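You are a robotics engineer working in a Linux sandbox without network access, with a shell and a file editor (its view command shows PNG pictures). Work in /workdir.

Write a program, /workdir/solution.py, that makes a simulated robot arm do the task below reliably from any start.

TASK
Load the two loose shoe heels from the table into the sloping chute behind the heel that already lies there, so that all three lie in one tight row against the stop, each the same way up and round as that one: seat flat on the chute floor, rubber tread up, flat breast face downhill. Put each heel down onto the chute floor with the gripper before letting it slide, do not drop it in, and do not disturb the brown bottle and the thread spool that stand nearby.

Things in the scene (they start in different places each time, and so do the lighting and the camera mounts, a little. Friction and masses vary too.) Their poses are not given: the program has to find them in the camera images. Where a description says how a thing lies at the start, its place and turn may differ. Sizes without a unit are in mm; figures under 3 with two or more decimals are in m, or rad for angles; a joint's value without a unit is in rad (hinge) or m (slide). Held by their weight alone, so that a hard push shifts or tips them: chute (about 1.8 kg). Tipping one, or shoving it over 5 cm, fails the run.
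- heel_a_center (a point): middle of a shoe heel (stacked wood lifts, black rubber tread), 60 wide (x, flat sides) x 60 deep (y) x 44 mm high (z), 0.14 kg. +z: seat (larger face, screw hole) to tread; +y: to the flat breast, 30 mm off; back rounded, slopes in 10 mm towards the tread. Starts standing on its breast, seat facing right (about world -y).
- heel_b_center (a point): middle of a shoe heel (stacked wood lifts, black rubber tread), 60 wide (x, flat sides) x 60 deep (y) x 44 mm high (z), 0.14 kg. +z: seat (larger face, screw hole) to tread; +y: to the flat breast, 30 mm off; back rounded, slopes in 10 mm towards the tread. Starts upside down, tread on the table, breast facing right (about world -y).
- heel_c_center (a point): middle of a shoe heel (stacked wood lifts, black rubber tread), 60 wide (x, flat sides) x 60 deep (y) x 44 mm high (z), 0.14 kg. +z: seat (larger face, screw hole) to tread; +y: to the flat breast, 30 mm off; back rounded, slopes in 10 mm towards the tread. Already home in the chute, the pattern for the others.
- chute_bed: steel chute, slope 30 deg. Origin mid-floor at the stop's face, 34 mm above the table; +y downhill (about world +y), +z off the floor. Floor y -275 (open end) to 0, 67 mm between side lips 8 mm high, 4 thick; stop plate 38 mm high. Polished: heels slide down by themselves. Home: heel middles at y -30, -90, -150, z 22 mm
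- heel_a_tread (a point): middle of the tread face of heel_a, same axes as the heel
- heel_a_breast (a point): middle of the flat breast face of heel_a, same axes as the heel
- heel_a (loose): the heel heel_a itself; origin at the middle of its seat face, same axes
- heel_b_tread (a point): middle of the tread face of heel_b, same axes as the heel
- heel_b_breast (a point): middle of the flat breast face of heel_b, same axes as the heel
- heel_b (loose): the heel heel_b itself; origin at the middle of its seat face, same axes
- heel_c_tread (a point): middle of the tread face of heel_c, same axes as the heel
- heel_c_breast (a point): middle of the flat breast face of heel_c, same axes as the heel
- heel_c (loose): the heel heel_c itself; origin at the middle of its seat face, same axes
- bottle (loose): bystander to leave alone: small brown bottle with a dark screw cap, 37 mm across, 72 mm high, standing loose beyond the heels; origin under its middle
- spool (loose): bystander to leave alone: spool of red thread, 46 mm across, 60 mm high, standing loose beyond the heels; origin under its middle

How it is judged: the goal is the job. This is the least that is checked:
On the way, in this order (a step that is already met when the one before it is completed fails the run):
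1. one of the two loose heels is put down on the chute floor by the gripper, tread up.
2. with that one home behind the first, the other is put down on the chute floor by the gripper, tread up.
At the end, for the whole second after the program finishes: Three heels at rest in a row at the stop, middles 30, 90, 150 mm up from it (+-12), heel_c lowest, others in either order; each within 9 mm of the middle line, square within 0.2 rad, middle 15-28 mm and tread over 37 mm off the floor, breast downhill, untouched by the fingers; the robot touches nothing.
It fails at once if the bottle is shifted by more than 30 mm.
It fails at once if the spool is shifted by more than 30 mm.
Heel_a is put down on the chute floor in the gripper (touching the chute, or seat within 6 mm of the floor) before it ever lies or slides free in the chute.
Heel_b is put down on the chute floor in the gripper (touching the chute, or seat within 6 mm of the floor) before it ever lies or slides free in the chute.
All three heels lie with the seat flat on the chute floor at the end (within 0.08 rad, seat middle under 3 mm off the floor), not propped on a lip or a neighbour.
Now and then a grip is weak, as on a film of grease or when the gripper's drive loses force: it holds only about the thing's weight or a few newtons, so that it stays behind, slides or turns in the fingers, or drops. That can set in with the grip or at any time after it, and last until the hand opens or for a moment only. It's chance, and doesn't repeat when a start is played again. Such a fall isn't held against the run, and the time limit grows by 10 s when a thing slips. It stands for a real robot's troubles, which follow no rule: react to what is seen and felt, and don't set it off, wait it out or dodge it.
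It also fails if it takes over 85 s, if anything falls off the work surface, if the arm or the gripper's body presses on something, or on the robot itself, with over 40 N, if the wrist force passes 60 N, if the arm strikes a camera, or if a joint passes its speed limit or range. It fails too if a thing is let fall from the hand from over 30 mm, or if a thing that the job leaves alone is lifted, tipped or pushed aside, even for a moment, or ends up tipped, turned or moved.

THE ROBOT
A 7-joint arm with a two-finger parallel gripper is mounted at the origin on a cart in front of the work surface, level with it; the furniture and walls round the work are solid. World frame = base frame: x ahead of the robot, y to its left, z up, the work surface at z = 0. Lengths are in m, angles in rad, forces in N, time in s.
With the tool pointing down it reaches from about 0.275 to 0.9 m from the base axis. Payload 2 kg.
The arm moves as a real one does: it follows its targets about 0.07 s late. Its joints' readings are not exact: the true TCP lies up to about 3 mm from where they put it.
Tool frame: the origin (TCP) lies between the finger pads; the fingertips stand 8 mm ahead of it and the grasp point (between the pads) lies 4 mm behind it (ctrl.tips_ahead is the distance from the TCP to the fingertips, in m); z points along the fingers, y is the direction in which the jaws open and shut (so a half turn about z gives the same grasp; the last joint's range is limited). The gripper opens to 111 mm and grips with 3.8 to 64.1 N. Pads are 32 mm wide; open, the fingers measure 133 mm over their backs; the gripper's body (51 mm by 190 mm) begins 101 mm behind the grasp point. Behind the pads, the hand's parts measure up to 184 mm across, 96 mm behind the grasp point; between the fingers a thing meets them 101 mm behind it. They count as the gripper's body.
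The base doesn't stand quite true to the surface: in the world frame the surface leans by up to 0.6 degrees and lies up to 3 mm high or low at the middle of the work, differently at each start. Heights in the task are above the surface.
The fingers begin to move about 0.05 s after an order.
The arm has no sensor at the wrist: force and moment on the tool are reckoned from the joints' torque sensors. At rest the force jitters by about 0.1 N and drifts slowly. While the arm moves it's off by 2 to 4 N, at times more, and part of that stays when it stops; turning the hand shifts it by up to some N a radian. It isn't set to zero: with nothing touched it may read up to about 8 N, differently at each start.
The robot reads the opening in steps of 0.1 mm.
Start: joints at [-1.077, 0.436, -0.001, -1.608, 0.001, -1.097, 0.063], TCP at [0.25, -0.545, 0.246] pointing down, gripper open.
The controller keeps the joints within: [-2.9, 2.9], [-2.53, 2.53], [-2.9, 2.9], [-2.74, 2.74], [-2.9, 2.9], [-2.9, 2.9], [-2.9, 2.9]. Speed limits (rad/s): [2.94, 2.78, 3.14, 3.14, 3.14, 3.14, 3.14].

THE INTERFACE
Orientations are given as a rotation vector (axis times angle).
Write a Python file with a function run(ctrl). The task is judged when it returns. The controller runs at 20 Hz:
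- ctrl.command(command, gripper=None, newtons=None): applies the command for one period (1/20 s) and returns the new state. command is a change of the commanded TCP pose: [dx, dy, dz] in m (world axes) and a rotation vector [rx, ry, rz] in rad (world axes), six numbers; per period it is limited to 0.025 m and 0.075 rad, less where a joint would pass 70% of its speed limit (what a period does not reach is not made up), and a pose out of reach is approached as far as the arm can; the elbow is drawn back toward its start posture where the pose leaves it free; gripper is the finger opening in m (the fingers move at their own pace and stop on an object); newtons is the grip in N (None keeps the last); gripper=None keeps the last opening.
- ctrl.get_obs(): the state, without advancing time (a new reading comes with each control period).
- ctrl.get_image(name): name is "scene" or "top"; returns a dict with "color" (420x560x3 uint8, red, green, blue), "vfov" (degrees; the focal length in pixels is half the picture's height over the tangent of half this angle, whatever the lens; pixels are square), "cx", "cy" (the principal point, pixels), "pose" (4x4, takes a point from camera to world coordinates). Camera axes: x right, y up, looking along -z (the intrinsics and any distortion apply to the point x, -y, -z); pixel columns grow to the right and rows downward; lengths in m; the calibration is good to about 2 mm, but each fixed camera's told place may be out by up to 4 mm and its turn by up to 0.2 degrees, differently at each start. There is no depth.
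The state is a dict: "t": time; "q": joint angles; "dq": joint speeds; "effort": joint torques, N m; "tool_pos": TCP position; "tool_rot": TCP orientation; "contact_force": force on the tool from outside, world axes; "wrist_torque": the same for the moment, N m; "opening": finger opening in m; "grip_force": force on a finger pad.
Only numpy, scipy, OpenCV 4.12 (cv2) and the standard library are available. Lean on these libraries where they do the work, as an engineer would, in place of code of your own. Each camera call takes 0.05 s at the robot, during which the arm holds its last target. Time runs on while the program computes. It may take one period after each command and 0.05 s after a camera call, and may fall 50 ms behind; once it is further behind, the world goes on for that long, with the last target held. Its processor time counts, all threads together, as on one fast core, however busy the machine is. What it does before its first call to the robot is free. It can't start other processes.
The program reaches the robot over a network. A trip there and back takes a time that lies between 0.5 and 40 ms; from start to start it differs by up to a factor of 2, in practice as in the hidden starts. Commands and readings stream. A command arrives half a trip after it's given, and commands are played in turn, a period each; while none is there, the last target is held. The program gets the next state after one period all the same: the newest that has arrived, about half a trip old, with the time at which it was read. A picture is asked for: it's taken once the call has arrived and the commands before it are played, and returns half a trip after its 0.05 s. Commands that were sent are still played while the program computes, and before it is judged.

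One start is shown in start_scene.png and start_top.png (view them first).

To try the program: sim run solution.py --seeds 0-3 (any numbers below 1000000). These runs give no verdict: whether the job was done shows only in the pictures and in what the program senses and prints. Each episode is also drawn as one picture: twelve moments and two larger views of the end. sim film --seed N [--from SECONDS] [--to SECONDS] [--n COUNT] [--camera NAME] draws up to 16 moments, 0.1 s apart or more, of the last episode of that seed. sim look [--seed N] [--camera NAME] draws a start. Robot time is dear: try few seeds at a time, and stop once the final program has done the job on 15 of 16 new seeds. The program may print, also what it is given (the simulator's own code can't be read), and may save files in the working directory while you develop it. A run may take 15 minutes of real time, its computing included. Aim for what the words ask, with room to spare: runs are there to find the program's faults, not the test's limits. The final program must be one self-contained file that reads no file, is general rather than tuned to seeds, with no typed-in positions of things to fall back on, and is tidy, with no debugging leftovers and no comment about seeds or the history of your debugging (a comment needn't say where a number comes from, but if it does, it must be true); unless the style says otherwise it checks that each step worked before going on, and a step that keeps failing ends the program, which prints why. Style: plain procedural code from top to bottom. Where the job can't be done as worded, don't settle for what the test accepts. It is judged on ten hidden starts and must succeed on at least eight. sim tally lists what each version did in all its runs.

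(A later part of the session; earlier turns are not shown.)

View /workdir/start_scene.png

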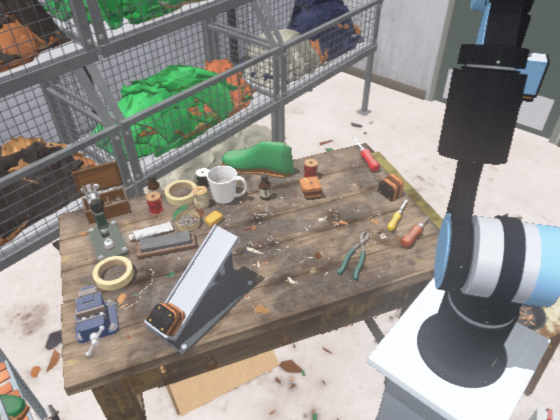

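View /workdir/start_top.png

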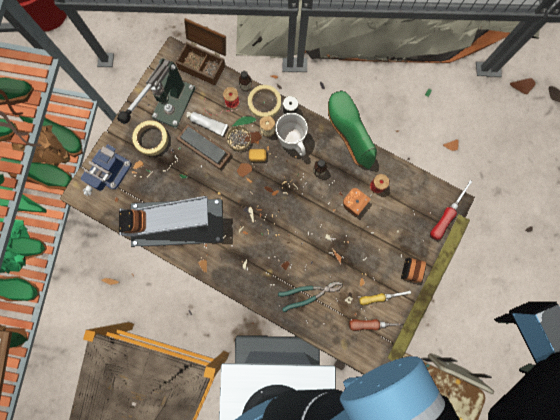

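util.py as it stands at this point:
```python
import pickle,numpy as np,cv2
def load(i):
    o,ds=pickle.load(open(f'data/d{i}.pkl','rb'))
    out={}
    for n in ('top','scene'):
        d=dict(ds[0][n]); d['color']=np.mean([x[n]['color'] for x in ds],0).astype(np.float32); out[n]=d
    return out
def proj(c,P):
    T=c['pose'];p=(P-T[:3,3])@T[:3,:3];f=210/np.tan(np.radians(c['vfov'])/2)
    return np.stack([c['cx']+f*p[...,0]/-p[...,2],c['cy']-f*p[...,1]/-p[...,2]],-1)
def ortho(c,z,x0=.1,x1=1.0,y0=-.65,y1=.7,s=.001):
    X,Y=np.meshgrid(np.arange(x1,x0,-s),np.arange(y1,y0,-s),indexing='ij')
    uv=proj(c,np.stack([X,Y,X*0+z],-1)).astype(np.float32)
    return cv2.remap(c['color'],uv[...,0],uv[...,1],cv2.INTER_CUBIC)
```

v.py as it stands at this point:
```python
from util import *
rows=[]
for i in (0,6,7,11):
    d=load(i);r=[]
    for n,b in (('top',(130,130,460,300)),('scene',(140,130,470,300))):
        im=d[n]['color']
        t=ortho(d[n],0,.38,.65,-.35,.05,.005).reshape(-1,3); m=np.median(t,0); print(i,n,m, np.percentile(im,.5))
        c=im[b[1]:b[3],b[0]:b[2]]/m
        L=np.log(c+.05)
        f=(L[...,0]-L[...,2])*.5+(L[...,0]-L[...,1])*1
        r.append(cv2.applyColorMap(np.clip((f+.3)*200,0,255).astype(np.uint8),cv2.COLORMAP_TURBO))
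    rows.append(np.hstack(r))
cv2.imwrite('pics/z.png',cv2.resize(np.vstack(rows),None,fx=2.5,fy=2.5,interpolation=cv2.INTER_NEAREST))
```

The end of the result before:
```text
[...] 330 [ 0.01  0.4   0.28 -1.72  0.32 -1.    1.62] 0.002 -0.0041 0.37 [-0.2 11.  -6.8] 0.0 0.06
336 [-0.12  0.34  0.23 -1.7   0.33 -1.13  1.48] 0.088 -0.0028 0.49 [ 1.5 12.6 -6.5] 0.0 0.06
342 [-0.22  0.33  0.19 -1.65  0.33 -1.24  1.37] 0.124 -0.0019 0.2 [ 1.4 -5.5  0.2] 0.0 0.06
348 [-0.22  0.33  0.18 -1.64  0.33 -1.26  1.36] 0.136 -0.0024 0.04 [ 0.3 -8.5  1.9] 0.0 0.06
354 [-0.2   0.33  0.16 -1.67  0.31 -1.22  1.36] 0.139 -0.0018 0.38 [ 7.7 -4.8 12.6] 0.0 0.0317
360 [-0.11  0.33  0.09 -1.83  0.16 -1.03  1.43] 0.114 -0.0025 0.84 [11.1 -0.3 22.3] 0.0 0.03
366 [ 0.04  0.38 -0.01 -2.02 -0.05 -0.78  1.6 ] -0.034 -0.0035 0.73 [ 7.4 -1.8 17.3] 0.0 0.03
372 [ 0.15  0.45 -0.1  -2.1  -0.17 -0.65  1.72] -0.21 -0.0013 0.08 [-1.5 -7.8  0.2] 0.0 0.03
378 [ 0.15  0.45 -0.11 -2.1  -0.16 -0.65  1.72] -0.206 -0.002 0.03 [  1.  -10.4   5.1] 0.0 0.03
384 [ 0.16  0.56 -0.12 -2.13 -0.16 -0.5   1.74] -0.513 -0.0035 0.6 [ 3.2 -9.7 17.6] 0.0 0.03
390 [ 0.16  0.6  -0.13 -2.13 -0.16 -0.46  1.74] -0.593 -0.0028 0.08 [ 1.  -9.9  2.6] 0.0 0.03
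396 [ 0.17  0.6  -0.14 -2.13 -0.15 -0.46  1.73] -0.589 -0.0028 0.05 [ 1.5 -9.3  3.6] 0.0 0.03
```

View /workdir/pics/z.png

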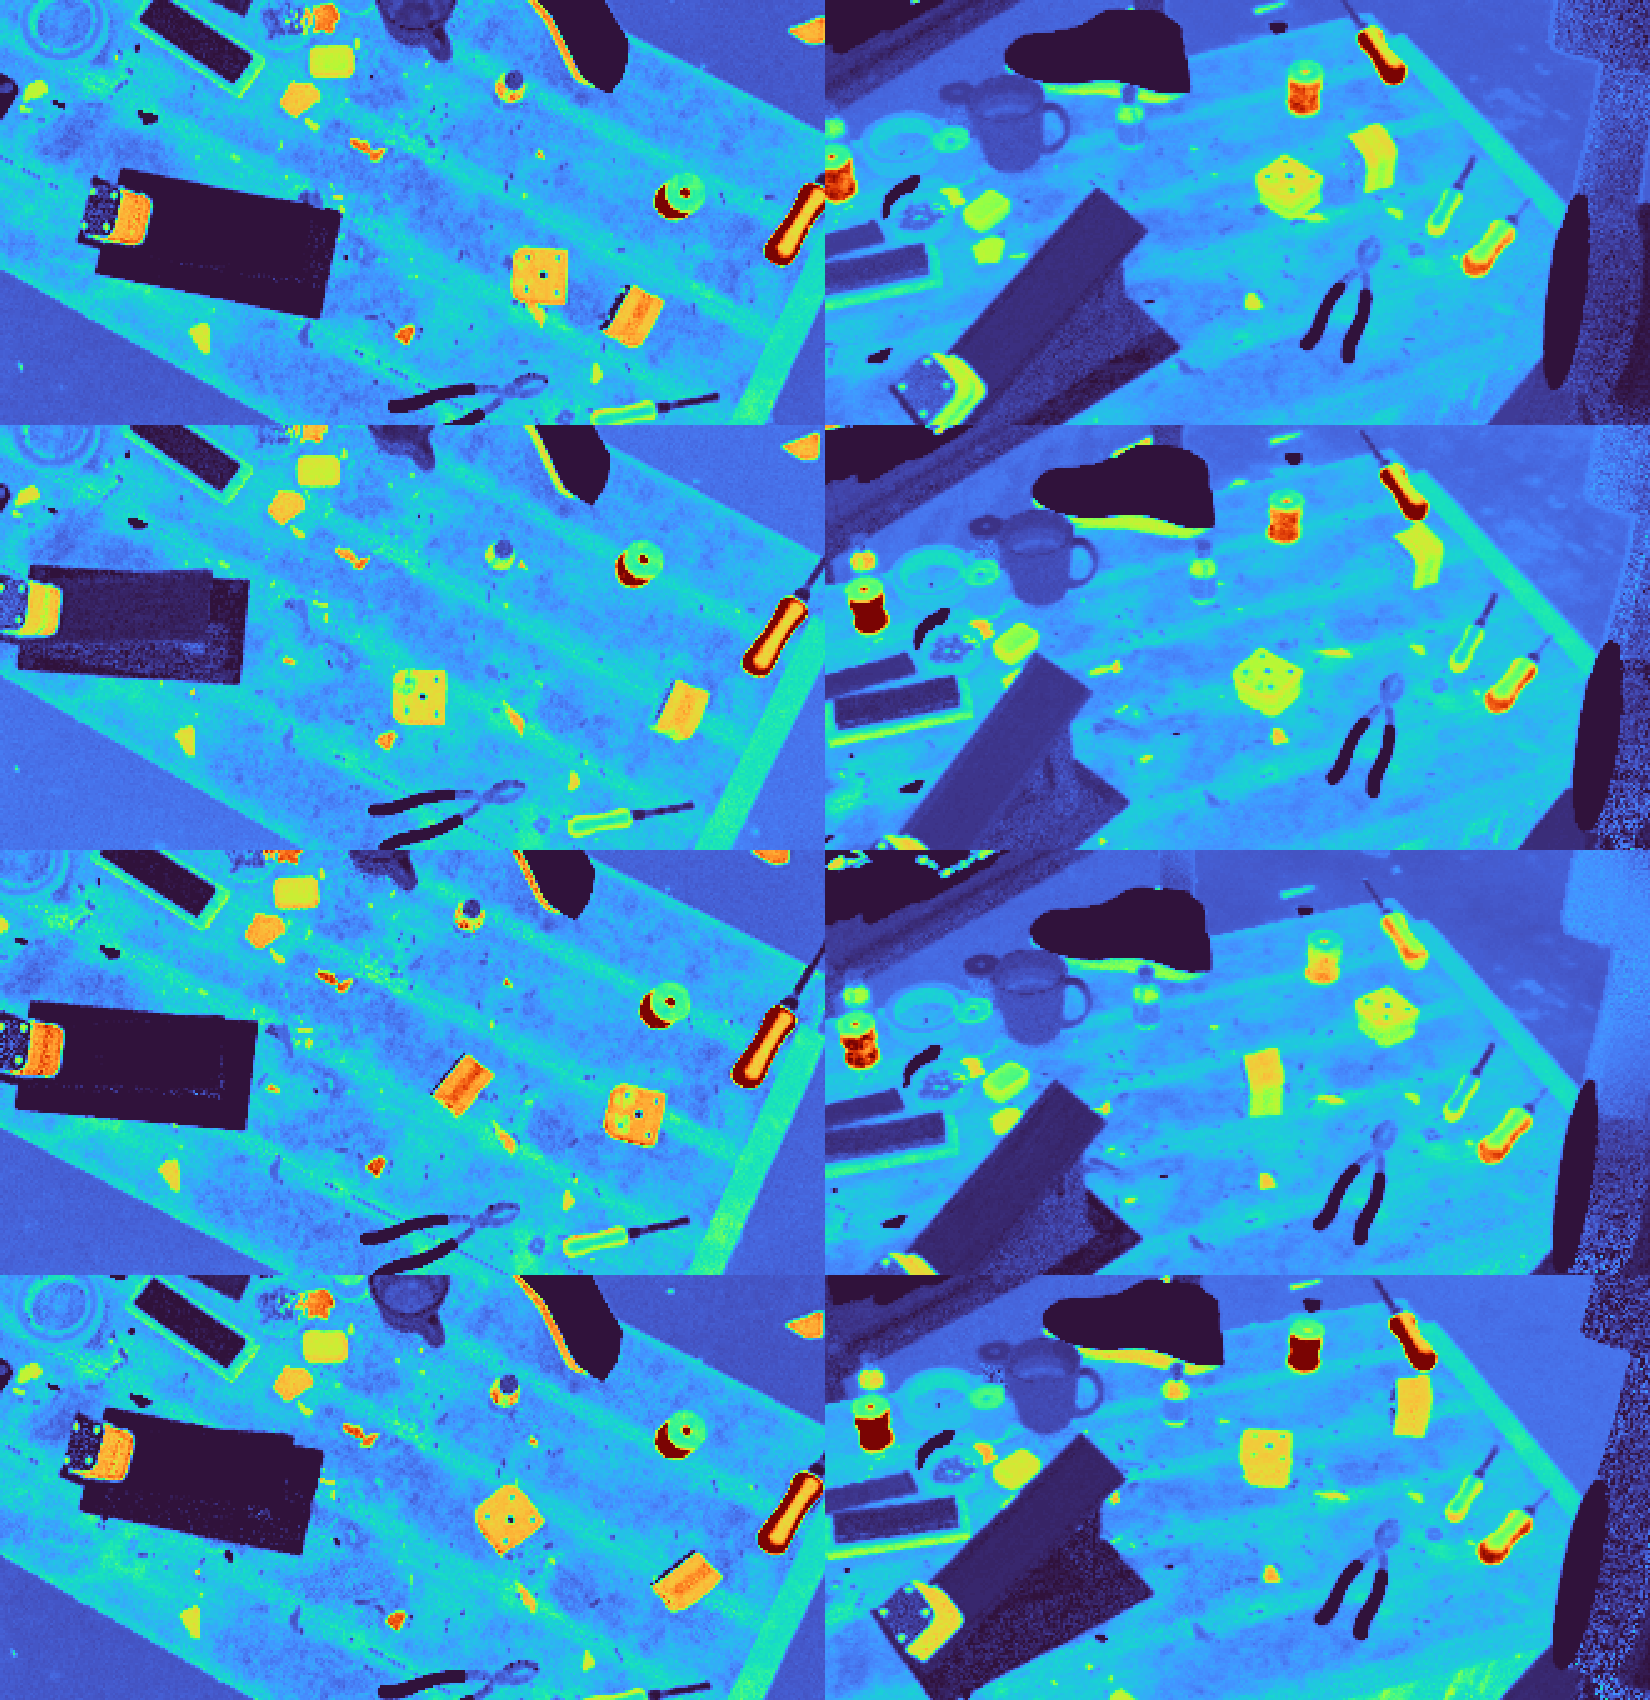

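```bash
cd /workdir; cat > v.py <<'E'
from util import *
def cut(c,P,s=.0002,n=450):
    u,v=proj(c,np.array(P)); 
    im=c['color'][int(v)-22:int(v)+22,int(u)-22:int(u)+22,::-1]
    return cv2.resize(np.clip(im*1.2,0,255).astype(np.uint8),None,fx=9,fy=9,interpolation=cv2.INTER_LANCZOS4)
L=[(4,(.435,-.405,.02)),(4,(.555,-.085,.03)),(4,(.61,.34,.07)),(4,(.67,-.10,.04))]
r=[]
for n in('top','scene'):
    r.append(np.hstack([cut(load(i)[n],P) for i,P in L]))
L=[(6,(.48,-.11,.02)),(6,(.47,-.39,.03)),(4,(.57,.13,.1)),(4,(.66,-.31,.04))]
for n in('top','scene'):
    r.append(np.hstack([cut(load(i)[n],P) for i,P in L]))
cv2.imwrite('pics/z.png',np.vstack(r))
E
python3 v.py
```

View /workdir/pics/z.png

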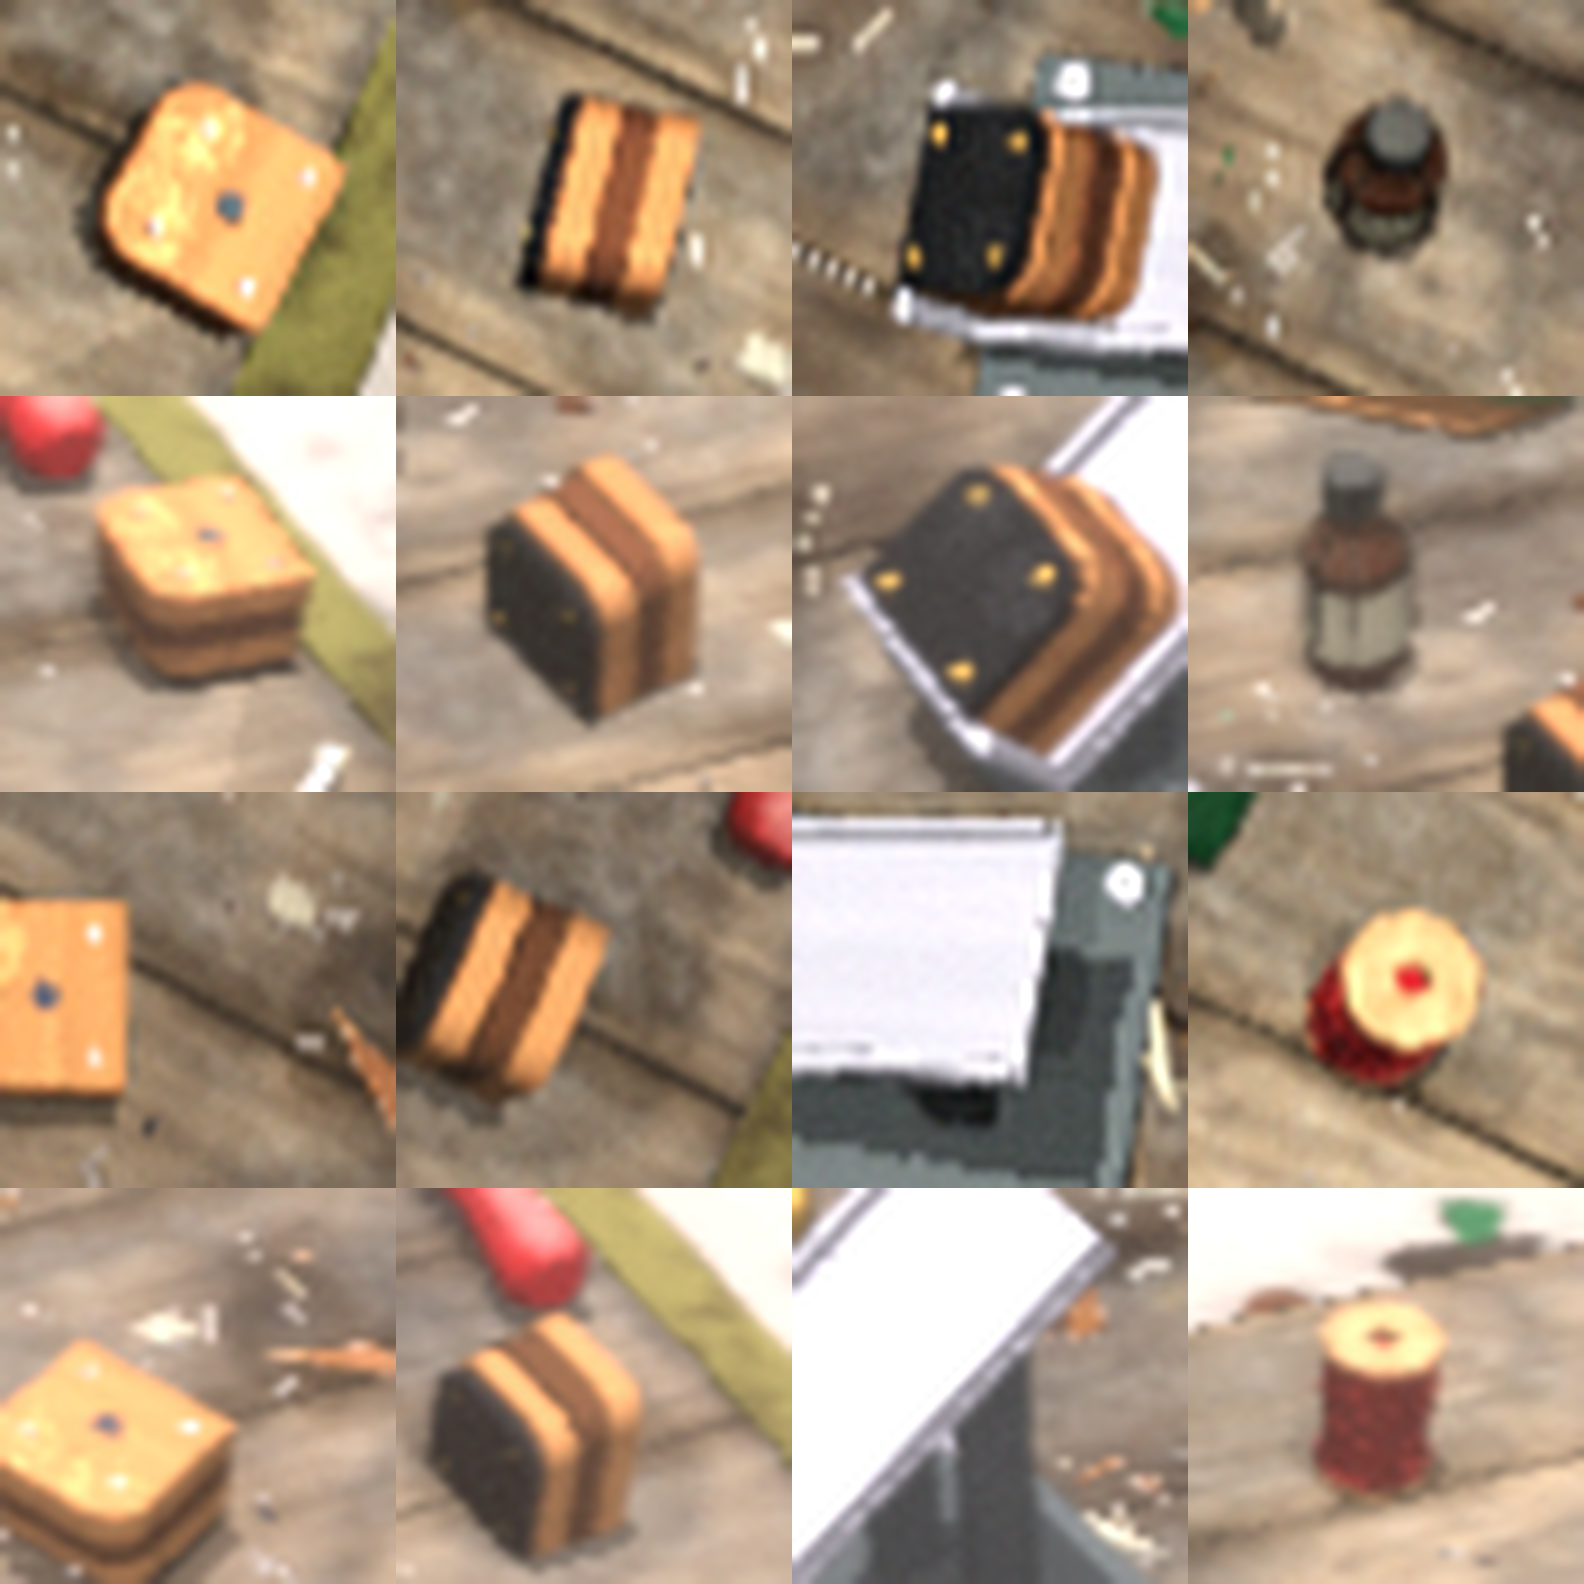

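```bash
cd /workdir; cat > bolts.py <<'E'
from util import *
from scipy import ndimage as ni
def ray(c,uv):
    f=210/np.tan(np.radians(c['vfov'])/2);d=c['pose'][:3,:3]@np.array([(uv[0]-c['cx'])/f,-(uv[1]-c['cy'])/f,-1]);return c['pose'][:3,3],d/np.linalg.norm(d)
def tri(rs):
    A=sum(np.eye(3)-np.outer(d,d) for o,d in rs);b=sum((np.eye(3)-np.outer(d,d))@o for o,d in rs);p=np.linalg.solve(A,b)
    n=np.cross(rs[0][1],rs[1][1]);return p,(rs[0][0]-rs[1][0])@n/np.linalg.norm(n)
ims=[]
for i in range(12):
    d=load(i);M=[]
    for n,c in d.items():
        m=np.median(ortho(c,0,.38,.65,-.35,.05,.005).reshape(-1,3),0)
        L=np.log(c['color']/m+.05);f=(L[...,0]-L[...,2])*.5+(L[...,0]-L[...,1])
        g=L[...,2];th=cv2.morphologyEx(g,cv2.MORPH_TOPHAT,cv2.getStructuringElement(cv2.MORPH_ELLIPSE,(7,7)))
        r=cv2.GaussianBlur(th,(0,0),1.2)*(cv2.GaussianBlur(f,(0,0),2)<-.15)
        c['th']=th
        o=ortho(dict(c,color=r),.008,.3,.8,0,.6,.002);M.append(cv2.dilate(o,np.ones((5,5))))
    m=cv2.GaussianBlur(np.minimum(*M),(0,0),1.5)
    pk=np.argwhere((m==cv2.dilate(m,np.ones((11,11))))&(m>.2))
    P=[]
    for a,b in pk:
        p=np.array([.8-a*.002,.6-b*.002,.008]);rs=[]
        for c in d.values():
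            uv=proj(c,p)
            for k in range(5):
                U,V=np.meshgrid(np.arange(560),np.arange(420));w=np.maximum(c['th']-.15,0)*np.exp(-((U-uv[0])**2+(V-uv[1])**2)/12);uv=np.array([(w*U).sum(),(w*V).sum()])/w.sum()
            rs.append(ray(c,uv))
        q,e=tri(rs);P.append(q);print(i,np.round(q*1e3,1),round(e*1e3,1),round(m[a,b],2))
    P=np.array(P);print(np.round(np.linalg.norm(P[:,None]-P,axis=2)[np.triu_indices(len(P),1)]*1e3,1))
E
python3 bolts.py
```

```text
0 [737.5 479.4  -6.7] 3.4 0.21
0 [704.9 489.    6.1] 18.4 0.24
0 [678.7 525.4   7.6] -11.1 0.47
0 [618.8 318.3   6.9] 9.6 0.33
0 [563.7 326.7   5.2] 9.8 0.2
0 [532.3 319.3  21. ] 3.5 0.36
0 [505.6 333.7  10.6] -7.2 0.47
0 [457.   97.2   9.2] -4.8 0.42
[ 36.3  76.  200.6 231.7 261.7 274.4 474.3  44.9 191.2 215.2 242.5 252.7
 463.7 215.6 229.6 253.1 258.3 482.2  55.7  87.6 114.3 274.   35.9  58.8
 253.1  32.1 234.9 241.5]
1 [732.5 485.3  -7.2] 5.0 0.22
1 [696.  572.   -0.7] -0.9 0.21
1 [668.8 526.8  15.7] -5.5 0.55
1 [666.9 499.3  -0.7] -0.5 0.2
1 [612.3 372.7  23.1] 10.4 0.27
1 [582.9  96.    7.8] 1.7 0.47
1 [544.4 115.5  18.4] 1.8 0.36
1 [538.5 333.1  22.3] 7.7 0.48
1 [529.2 191.3   9.8] 1.3 0.45
1 [523.  223.7  14.1] -0.3 0.46
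1 [522.2 262.1   1.6] 4.7 0.27
1 [502.6 351.8  18.1] 0.3 0.4
1 [345.6  -5.1  18.6] 1.2 0.23
[ 94.3  79.4  67.4 167.4 417.4 415.7 248.3 357.8 335.9 306.8 267.  625.1
  55.2  78.2 217.4 489.3 481.3 287.  415.7 389.2 355.3 293.6 675.3  32.1
 164.3 439.4 429.7 233.6 363.5 336.4 302.9 241.3 622.4 139.9 412.1 403.3
 211.3 337.6 311.3 277.9 221.6 598.3 278.7 266.   83.8 200.  174.  144.2
 111.8 462.4  44.4 241.7 109.4 141.2 177.  268.4 258.1 217.7  77.8 110.4
 149.2 240.  232.5 142.7 110.8  75.7  40.7 389.3  33.3  71.7 163.  269.
  40.4 129.8 289.5  93.3 320.7 389.9]
2 [736.5 483.3  -9.5] 11.6 0.23
2 [722.6 471.4  15. ] 4.2 0.2
2 [707.6 574.   -5. ] -1.0 0.22
2 [678.2 530.9   3.1] -5.2 0.59
2 [643.9 569.6  22.5] -6.5 0.3
2 [644.8 281.1   3. ] 12.7 0.5
2 [618.4 282.2  -8.9] 11.8 0.25
2 [602.6  37.1  -6.4] -0.3 0.34
2 [554.8 261.3  26.4] 5.3 0.42
2 [556.4 279.2  21.8] 2.3 0.46
2 [529.6 294.5   4.3] -1.1 0.51
2 [492.1  55.5  -0.9] -1.0 0.46
2 [349.9 -10.6  -0.6] -2.0 0.26
[ 30.6  95.3  76.4 130.6 222.3 233.2 465.9 289.2 274.  280.4 492.8 627.3
 105.6  75.2 126.1 205.9 217.3 451.1 269.1 254.2 261.9 475.8 609.5  52.8
  69.6 299.6 305.1 547.  349.5 332.4 331.4 561.5 685.4  55.2 252.  256.1
 499.7 297.4 280.3 279.2 510.6 633.3 289.1 290.2 534.9 320.9 303.3 298.4
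 536.6 650.9  29.1 247.8  95.2  90.4 116.  272.5 414.9 245.6  75.7  69.3
  90.6 259.6 397.4 231.6 248.1 267.8 112.2 257.3  18.5  47.2 216.9 341.5
  35.5 233.9 356.5 242.1 354.2 156.8]
3 [721.4 464.5  21.2] 6.8 0.22
3 [737.9 482.   -7.4] 6.3 0.26
3 [719.  501.5  12.6] -16.2 0.22
3 [702.1 568.5  -8.4] 2.1 0.25
3 [676.5 523.3   7.7] -2.5 0.66
3 [629.4 353.6  -5.3] 0.7 0.51
3 [589.3  88.8   3.5] 4.1 0.33
3 [574.2 349.5   4.6] 14.6 0.22
3 [547.5 320.4  31. ] 10.3 0.22
3 [546.2 343.   22.3] 9.1 0.23
3 [526.8 106.8   8.5] 4.7 0.45
3 [518.4 347.5   9.4] 3.9 0.51
[ 37.4  38.1 109.8  75.3 146.5 398.6 187.5 226.  213.2 407.4 234.6  33.7
  93.6  75.6 168.2 420.5 210.9 252.7 238.7 430.9 258.   72.2  48.1 173.9
 432.7 210.  250.1 234.7 439.1 252.9  54.4 226.9 492.9 253.9 294.9 275.9
 494.2 287.9 176.6 443.2 201.7 241.5 223.  442.6 236.4 268.   56.2  95.5
  88.3 267.6 112.1 261.2 237.  258.5  65.2 268.3  47.5  33.8 247.4  56.1
  24.2 215.9  45.2 237.4  30.9 240.9]
4 [726.  477.6  -1.4] 16.4 0.23
4 [671.9 524.6   9.5] -5.4 0.65
4 [664.4 337.5 -17.5] -0.8 0.27
4 [626.4  97.7  -3.5] 5.0 0.24
4 [567.1  88.1  10.4] -2.6 0.36
4 [554.  350.6  15.7] 2.3 0.47
4 [513.9 114.1  16.8] 3.0 0.5
[ 72.5 153.8 392.7 420.8 214.5 421.3 189.1 429.5 448.9 210.3 439.9 243.2
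 269.2 116.  271.6  61.7 263.7 115.5 262.9  59.6 239.9]
5 [7.337e+02 4.783e+02 5.000e-01] 14.1 0.26
5 [719.6 501.7  17. ] -17.1 0.22
5 [703.1 569.   -6.6] -0.2 0.23
5 [677.8 523.   11.9] -4.1 0.64
5 [632.7 317.4  -7.3] -2.5 0.45
5 [614.7  75.5 -23.3] -4.1 0.39
5 [521.9 324.2  15.1] 3.8 0.48
5 [501.   85.7  14.2] 4.7 0.44
[ 31.9  96.   72.5 190.1 420.6 262.4 456.6  73.2  47.2 205.2 440.7 265.7
 470.   55.7 261.3 501.6 305.4 524.3 211.4 453.3 252.7 471.7 243.  113.3
 267.4 268.2 120.1 239.4]
6 [ 7.327e+02  4.777e+02 -4.000e-01] 13.5 0.22
6 [700.8 569.9  -1.9] -0.1 0.2
6 [676.2 524.9  12.4] -4.7 0.61
6 [627.2 416.5  -7.2] 2.4 0.51
6 [514.4 416.1  16.9] 3.3 0.62
6 [507.3 342.7  13.7] 2.8 0.31
6 [502.7 175.5  15.8] 4.0 0.51
[ 97.5  74.7 122.1 227.4 263.1 380.1  53.3 170.3 242.4 298.9 441.7 120.6
 195.  248.4 390.1 115.3 142.3 272.2  73.9 240.9 167.2]
7 [731.9 479.9   2.1] 8.4 0.3
7 [739.9 527.4  -6. ] 14.8 0.21
7 [708.  489.6   4.1] 19.8 0.21
7 [702.2 571.4  -5.6] -5.9 0.25
7 [674.6 526.   13.7] -7.7 0.56
7 [622.1 384.1 -19.6] -8.1 0.21
7 [597.6 139.7 -12.1] -3.8 0.25
7 [ 5.753e+02  3.881e+02 -5.000e-01] 6.0 0.21
7 [534.7 364.3  29.5] 8.3 0.24
7 [536.2 374.9  23.2] 8.5 0.25
7 [509.6 389.7  11.6] -3.9 0.51
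7 [483.  149.7   8.4] -2.9 0.43
7 [347.2 -10.5   6.6] -4.6 0.25
[ 48.9  25.9  96.6  74.5 147.3 366.  181.5 230.2 223.1 240.1 413.6 623.3
  50.5  57.9  68.2 186.  413.  215.7 264.5 256.2 268.9 457.1 666.1  82.6
  50.3 138.  367.2 167.1 215.3 207.5 222.2 407.6 616.7  56.6 204.2 444.2
 223.  268.7 258.9 265.3 475.5 681.8 154.9 394.7 170.5 214.4 205.2 214.
 422.3 628.5 245.7  50.7 102.2  96.5 116.9 274.1 481.7 249.7 236.9 245.5
 266.1 116.8 292.6  55.9  47.6  66.8 255.9 459.4  12.4  39.9 221.8 419.8
  32.6 231.9 429.5 241.5 432.  210. ]
8 [737.2 482.8  -9.5] 9.4 0.24
8 [720.2 501.5  15.5] -16.1 0.24
8 [703.7 568.6  -5.2] 2.3 0.23
8 [678.3 523.5  10.3] -2.8 0.64
8 [ 6.771e+02  4.919e+02 -6.000e-01] 2.8 0.2
8 [599.4 436.3  -4.7] -6.4 0.59
8 [586.   91.6   9. ] 4.6 0.64
8 [523.3 403.5  31.4] 10.4 0.34
8 [518.9 184.   16.3] 5.4 0.51
8 [492.1 422.4  15.6] 3.7 0.57
[ 35.5  92.2  74.3  61.5 145.5 419.8 231.8 370.9 253.7  72.1  47.7  47.1
 138.8 431.4 220.6 375.9 241.5  54.   81.3 168.5 491.5 247.3 427.2 258.1
  33.5 118.6 441.7 197.2 375.1 212.   95.6 410.7 180.3 346.6 198.3 345.2
  90.4 265.6 110.1 318.9 114.4 343.9 220.   39.7 239.9]
9 [720.  533.    7.7] 18.2 0.22
9 [725.8 479.3  -1.9] 15.3 0.22
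9 [679.7 526.3   2. ] -10.5 0.55
9 [641.1 562.8  29.5] -7.7 0.25
9 [584.2 329.8   6.2] 1.4 0.43
9 [506.5 296.6   9.7] 2.0 0.8
9 [499.8  76.5   3.9] -5.6 0.56
9 [472.9 287.1   1.8] -7.4 0.39
9 [472.  317.    3.3] -5.2 0.68
9 [349.9  -8.8   7.6] -6.3 0.3
[ 54.9  41.3  87.1 244.5 318.6 506.9 348.7 328.9 656.2  66.  123.  206.1
 285.6 461.9 317.6 301.3 616.1  59.8 218.6 287.8 484.5 316.2 294.8 628.6
 241.  298.9 507.  324.1 299.4 641.8  84.5 267.  119.2 112.9 411.7 220.3
  35.8  40.6 343.2 212.4 242.1 172.5  29.9 320.6 348. ]
10 [701.9 569.5   4.1] 3.2 0.21
10 [676.2 525.6  14.4] -4.9 0.51
10 [550.5 391.7  15. ] -0.2 0.39
10 [516.2 154.   14.2] 0.0 0.38
[ 51.9 233.8 455.3 183.7 404.7 240.2]
11 [729.3 479.7  -7.5] 4.2 0.22
11 [697.6 567.6  -2.8] 4.2 0.26
11 [668.1 525.1   5.3] -3.4 0.64
11 [665.7 331.2  -1. ] 18.1 0.34
11 [631.1 563.7  27.2] -3.1 0.31
11 [639.  336.6  -5.7] 13.2 0.23
11 [609.3 342.3   9.5] 22.4 0.21
11 [562.9  88.3   7.5] 15.7 0.37
11 [552.5 346.5   7.4] 2.4 0.55
11 [546.1 111.8   4.9] 4.5 0.37
11 [507.9 110.5   6.9] 2.0 0.51
11 [342.8 -11.1  10.5] 1.3 0.23
[ 93.6  77.3 161.7 133.9 169.2 183.2 425.6 221.9 411.2 430.7 625.   52.3
 238.6  73.1 238.3 242.3 498.  264.7 480.4 494.9 679.  194.1  57.8 191.1
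 192.1 449.4 212.8 431.  444.5 627.3 236.8  27.7  58.5 263.9 114.5 250.
 271.4 470.7 229.6 223.2 480.7 231.8 460.4 470.  643.3  33.9 260.1  88.
 243.5 261.6 457.1 258.2  57.  239.1 253.  442.6 258.4  29.   59.4 241.5
 234.8 240.1 414.6  38.3 237.6 205.1]
```

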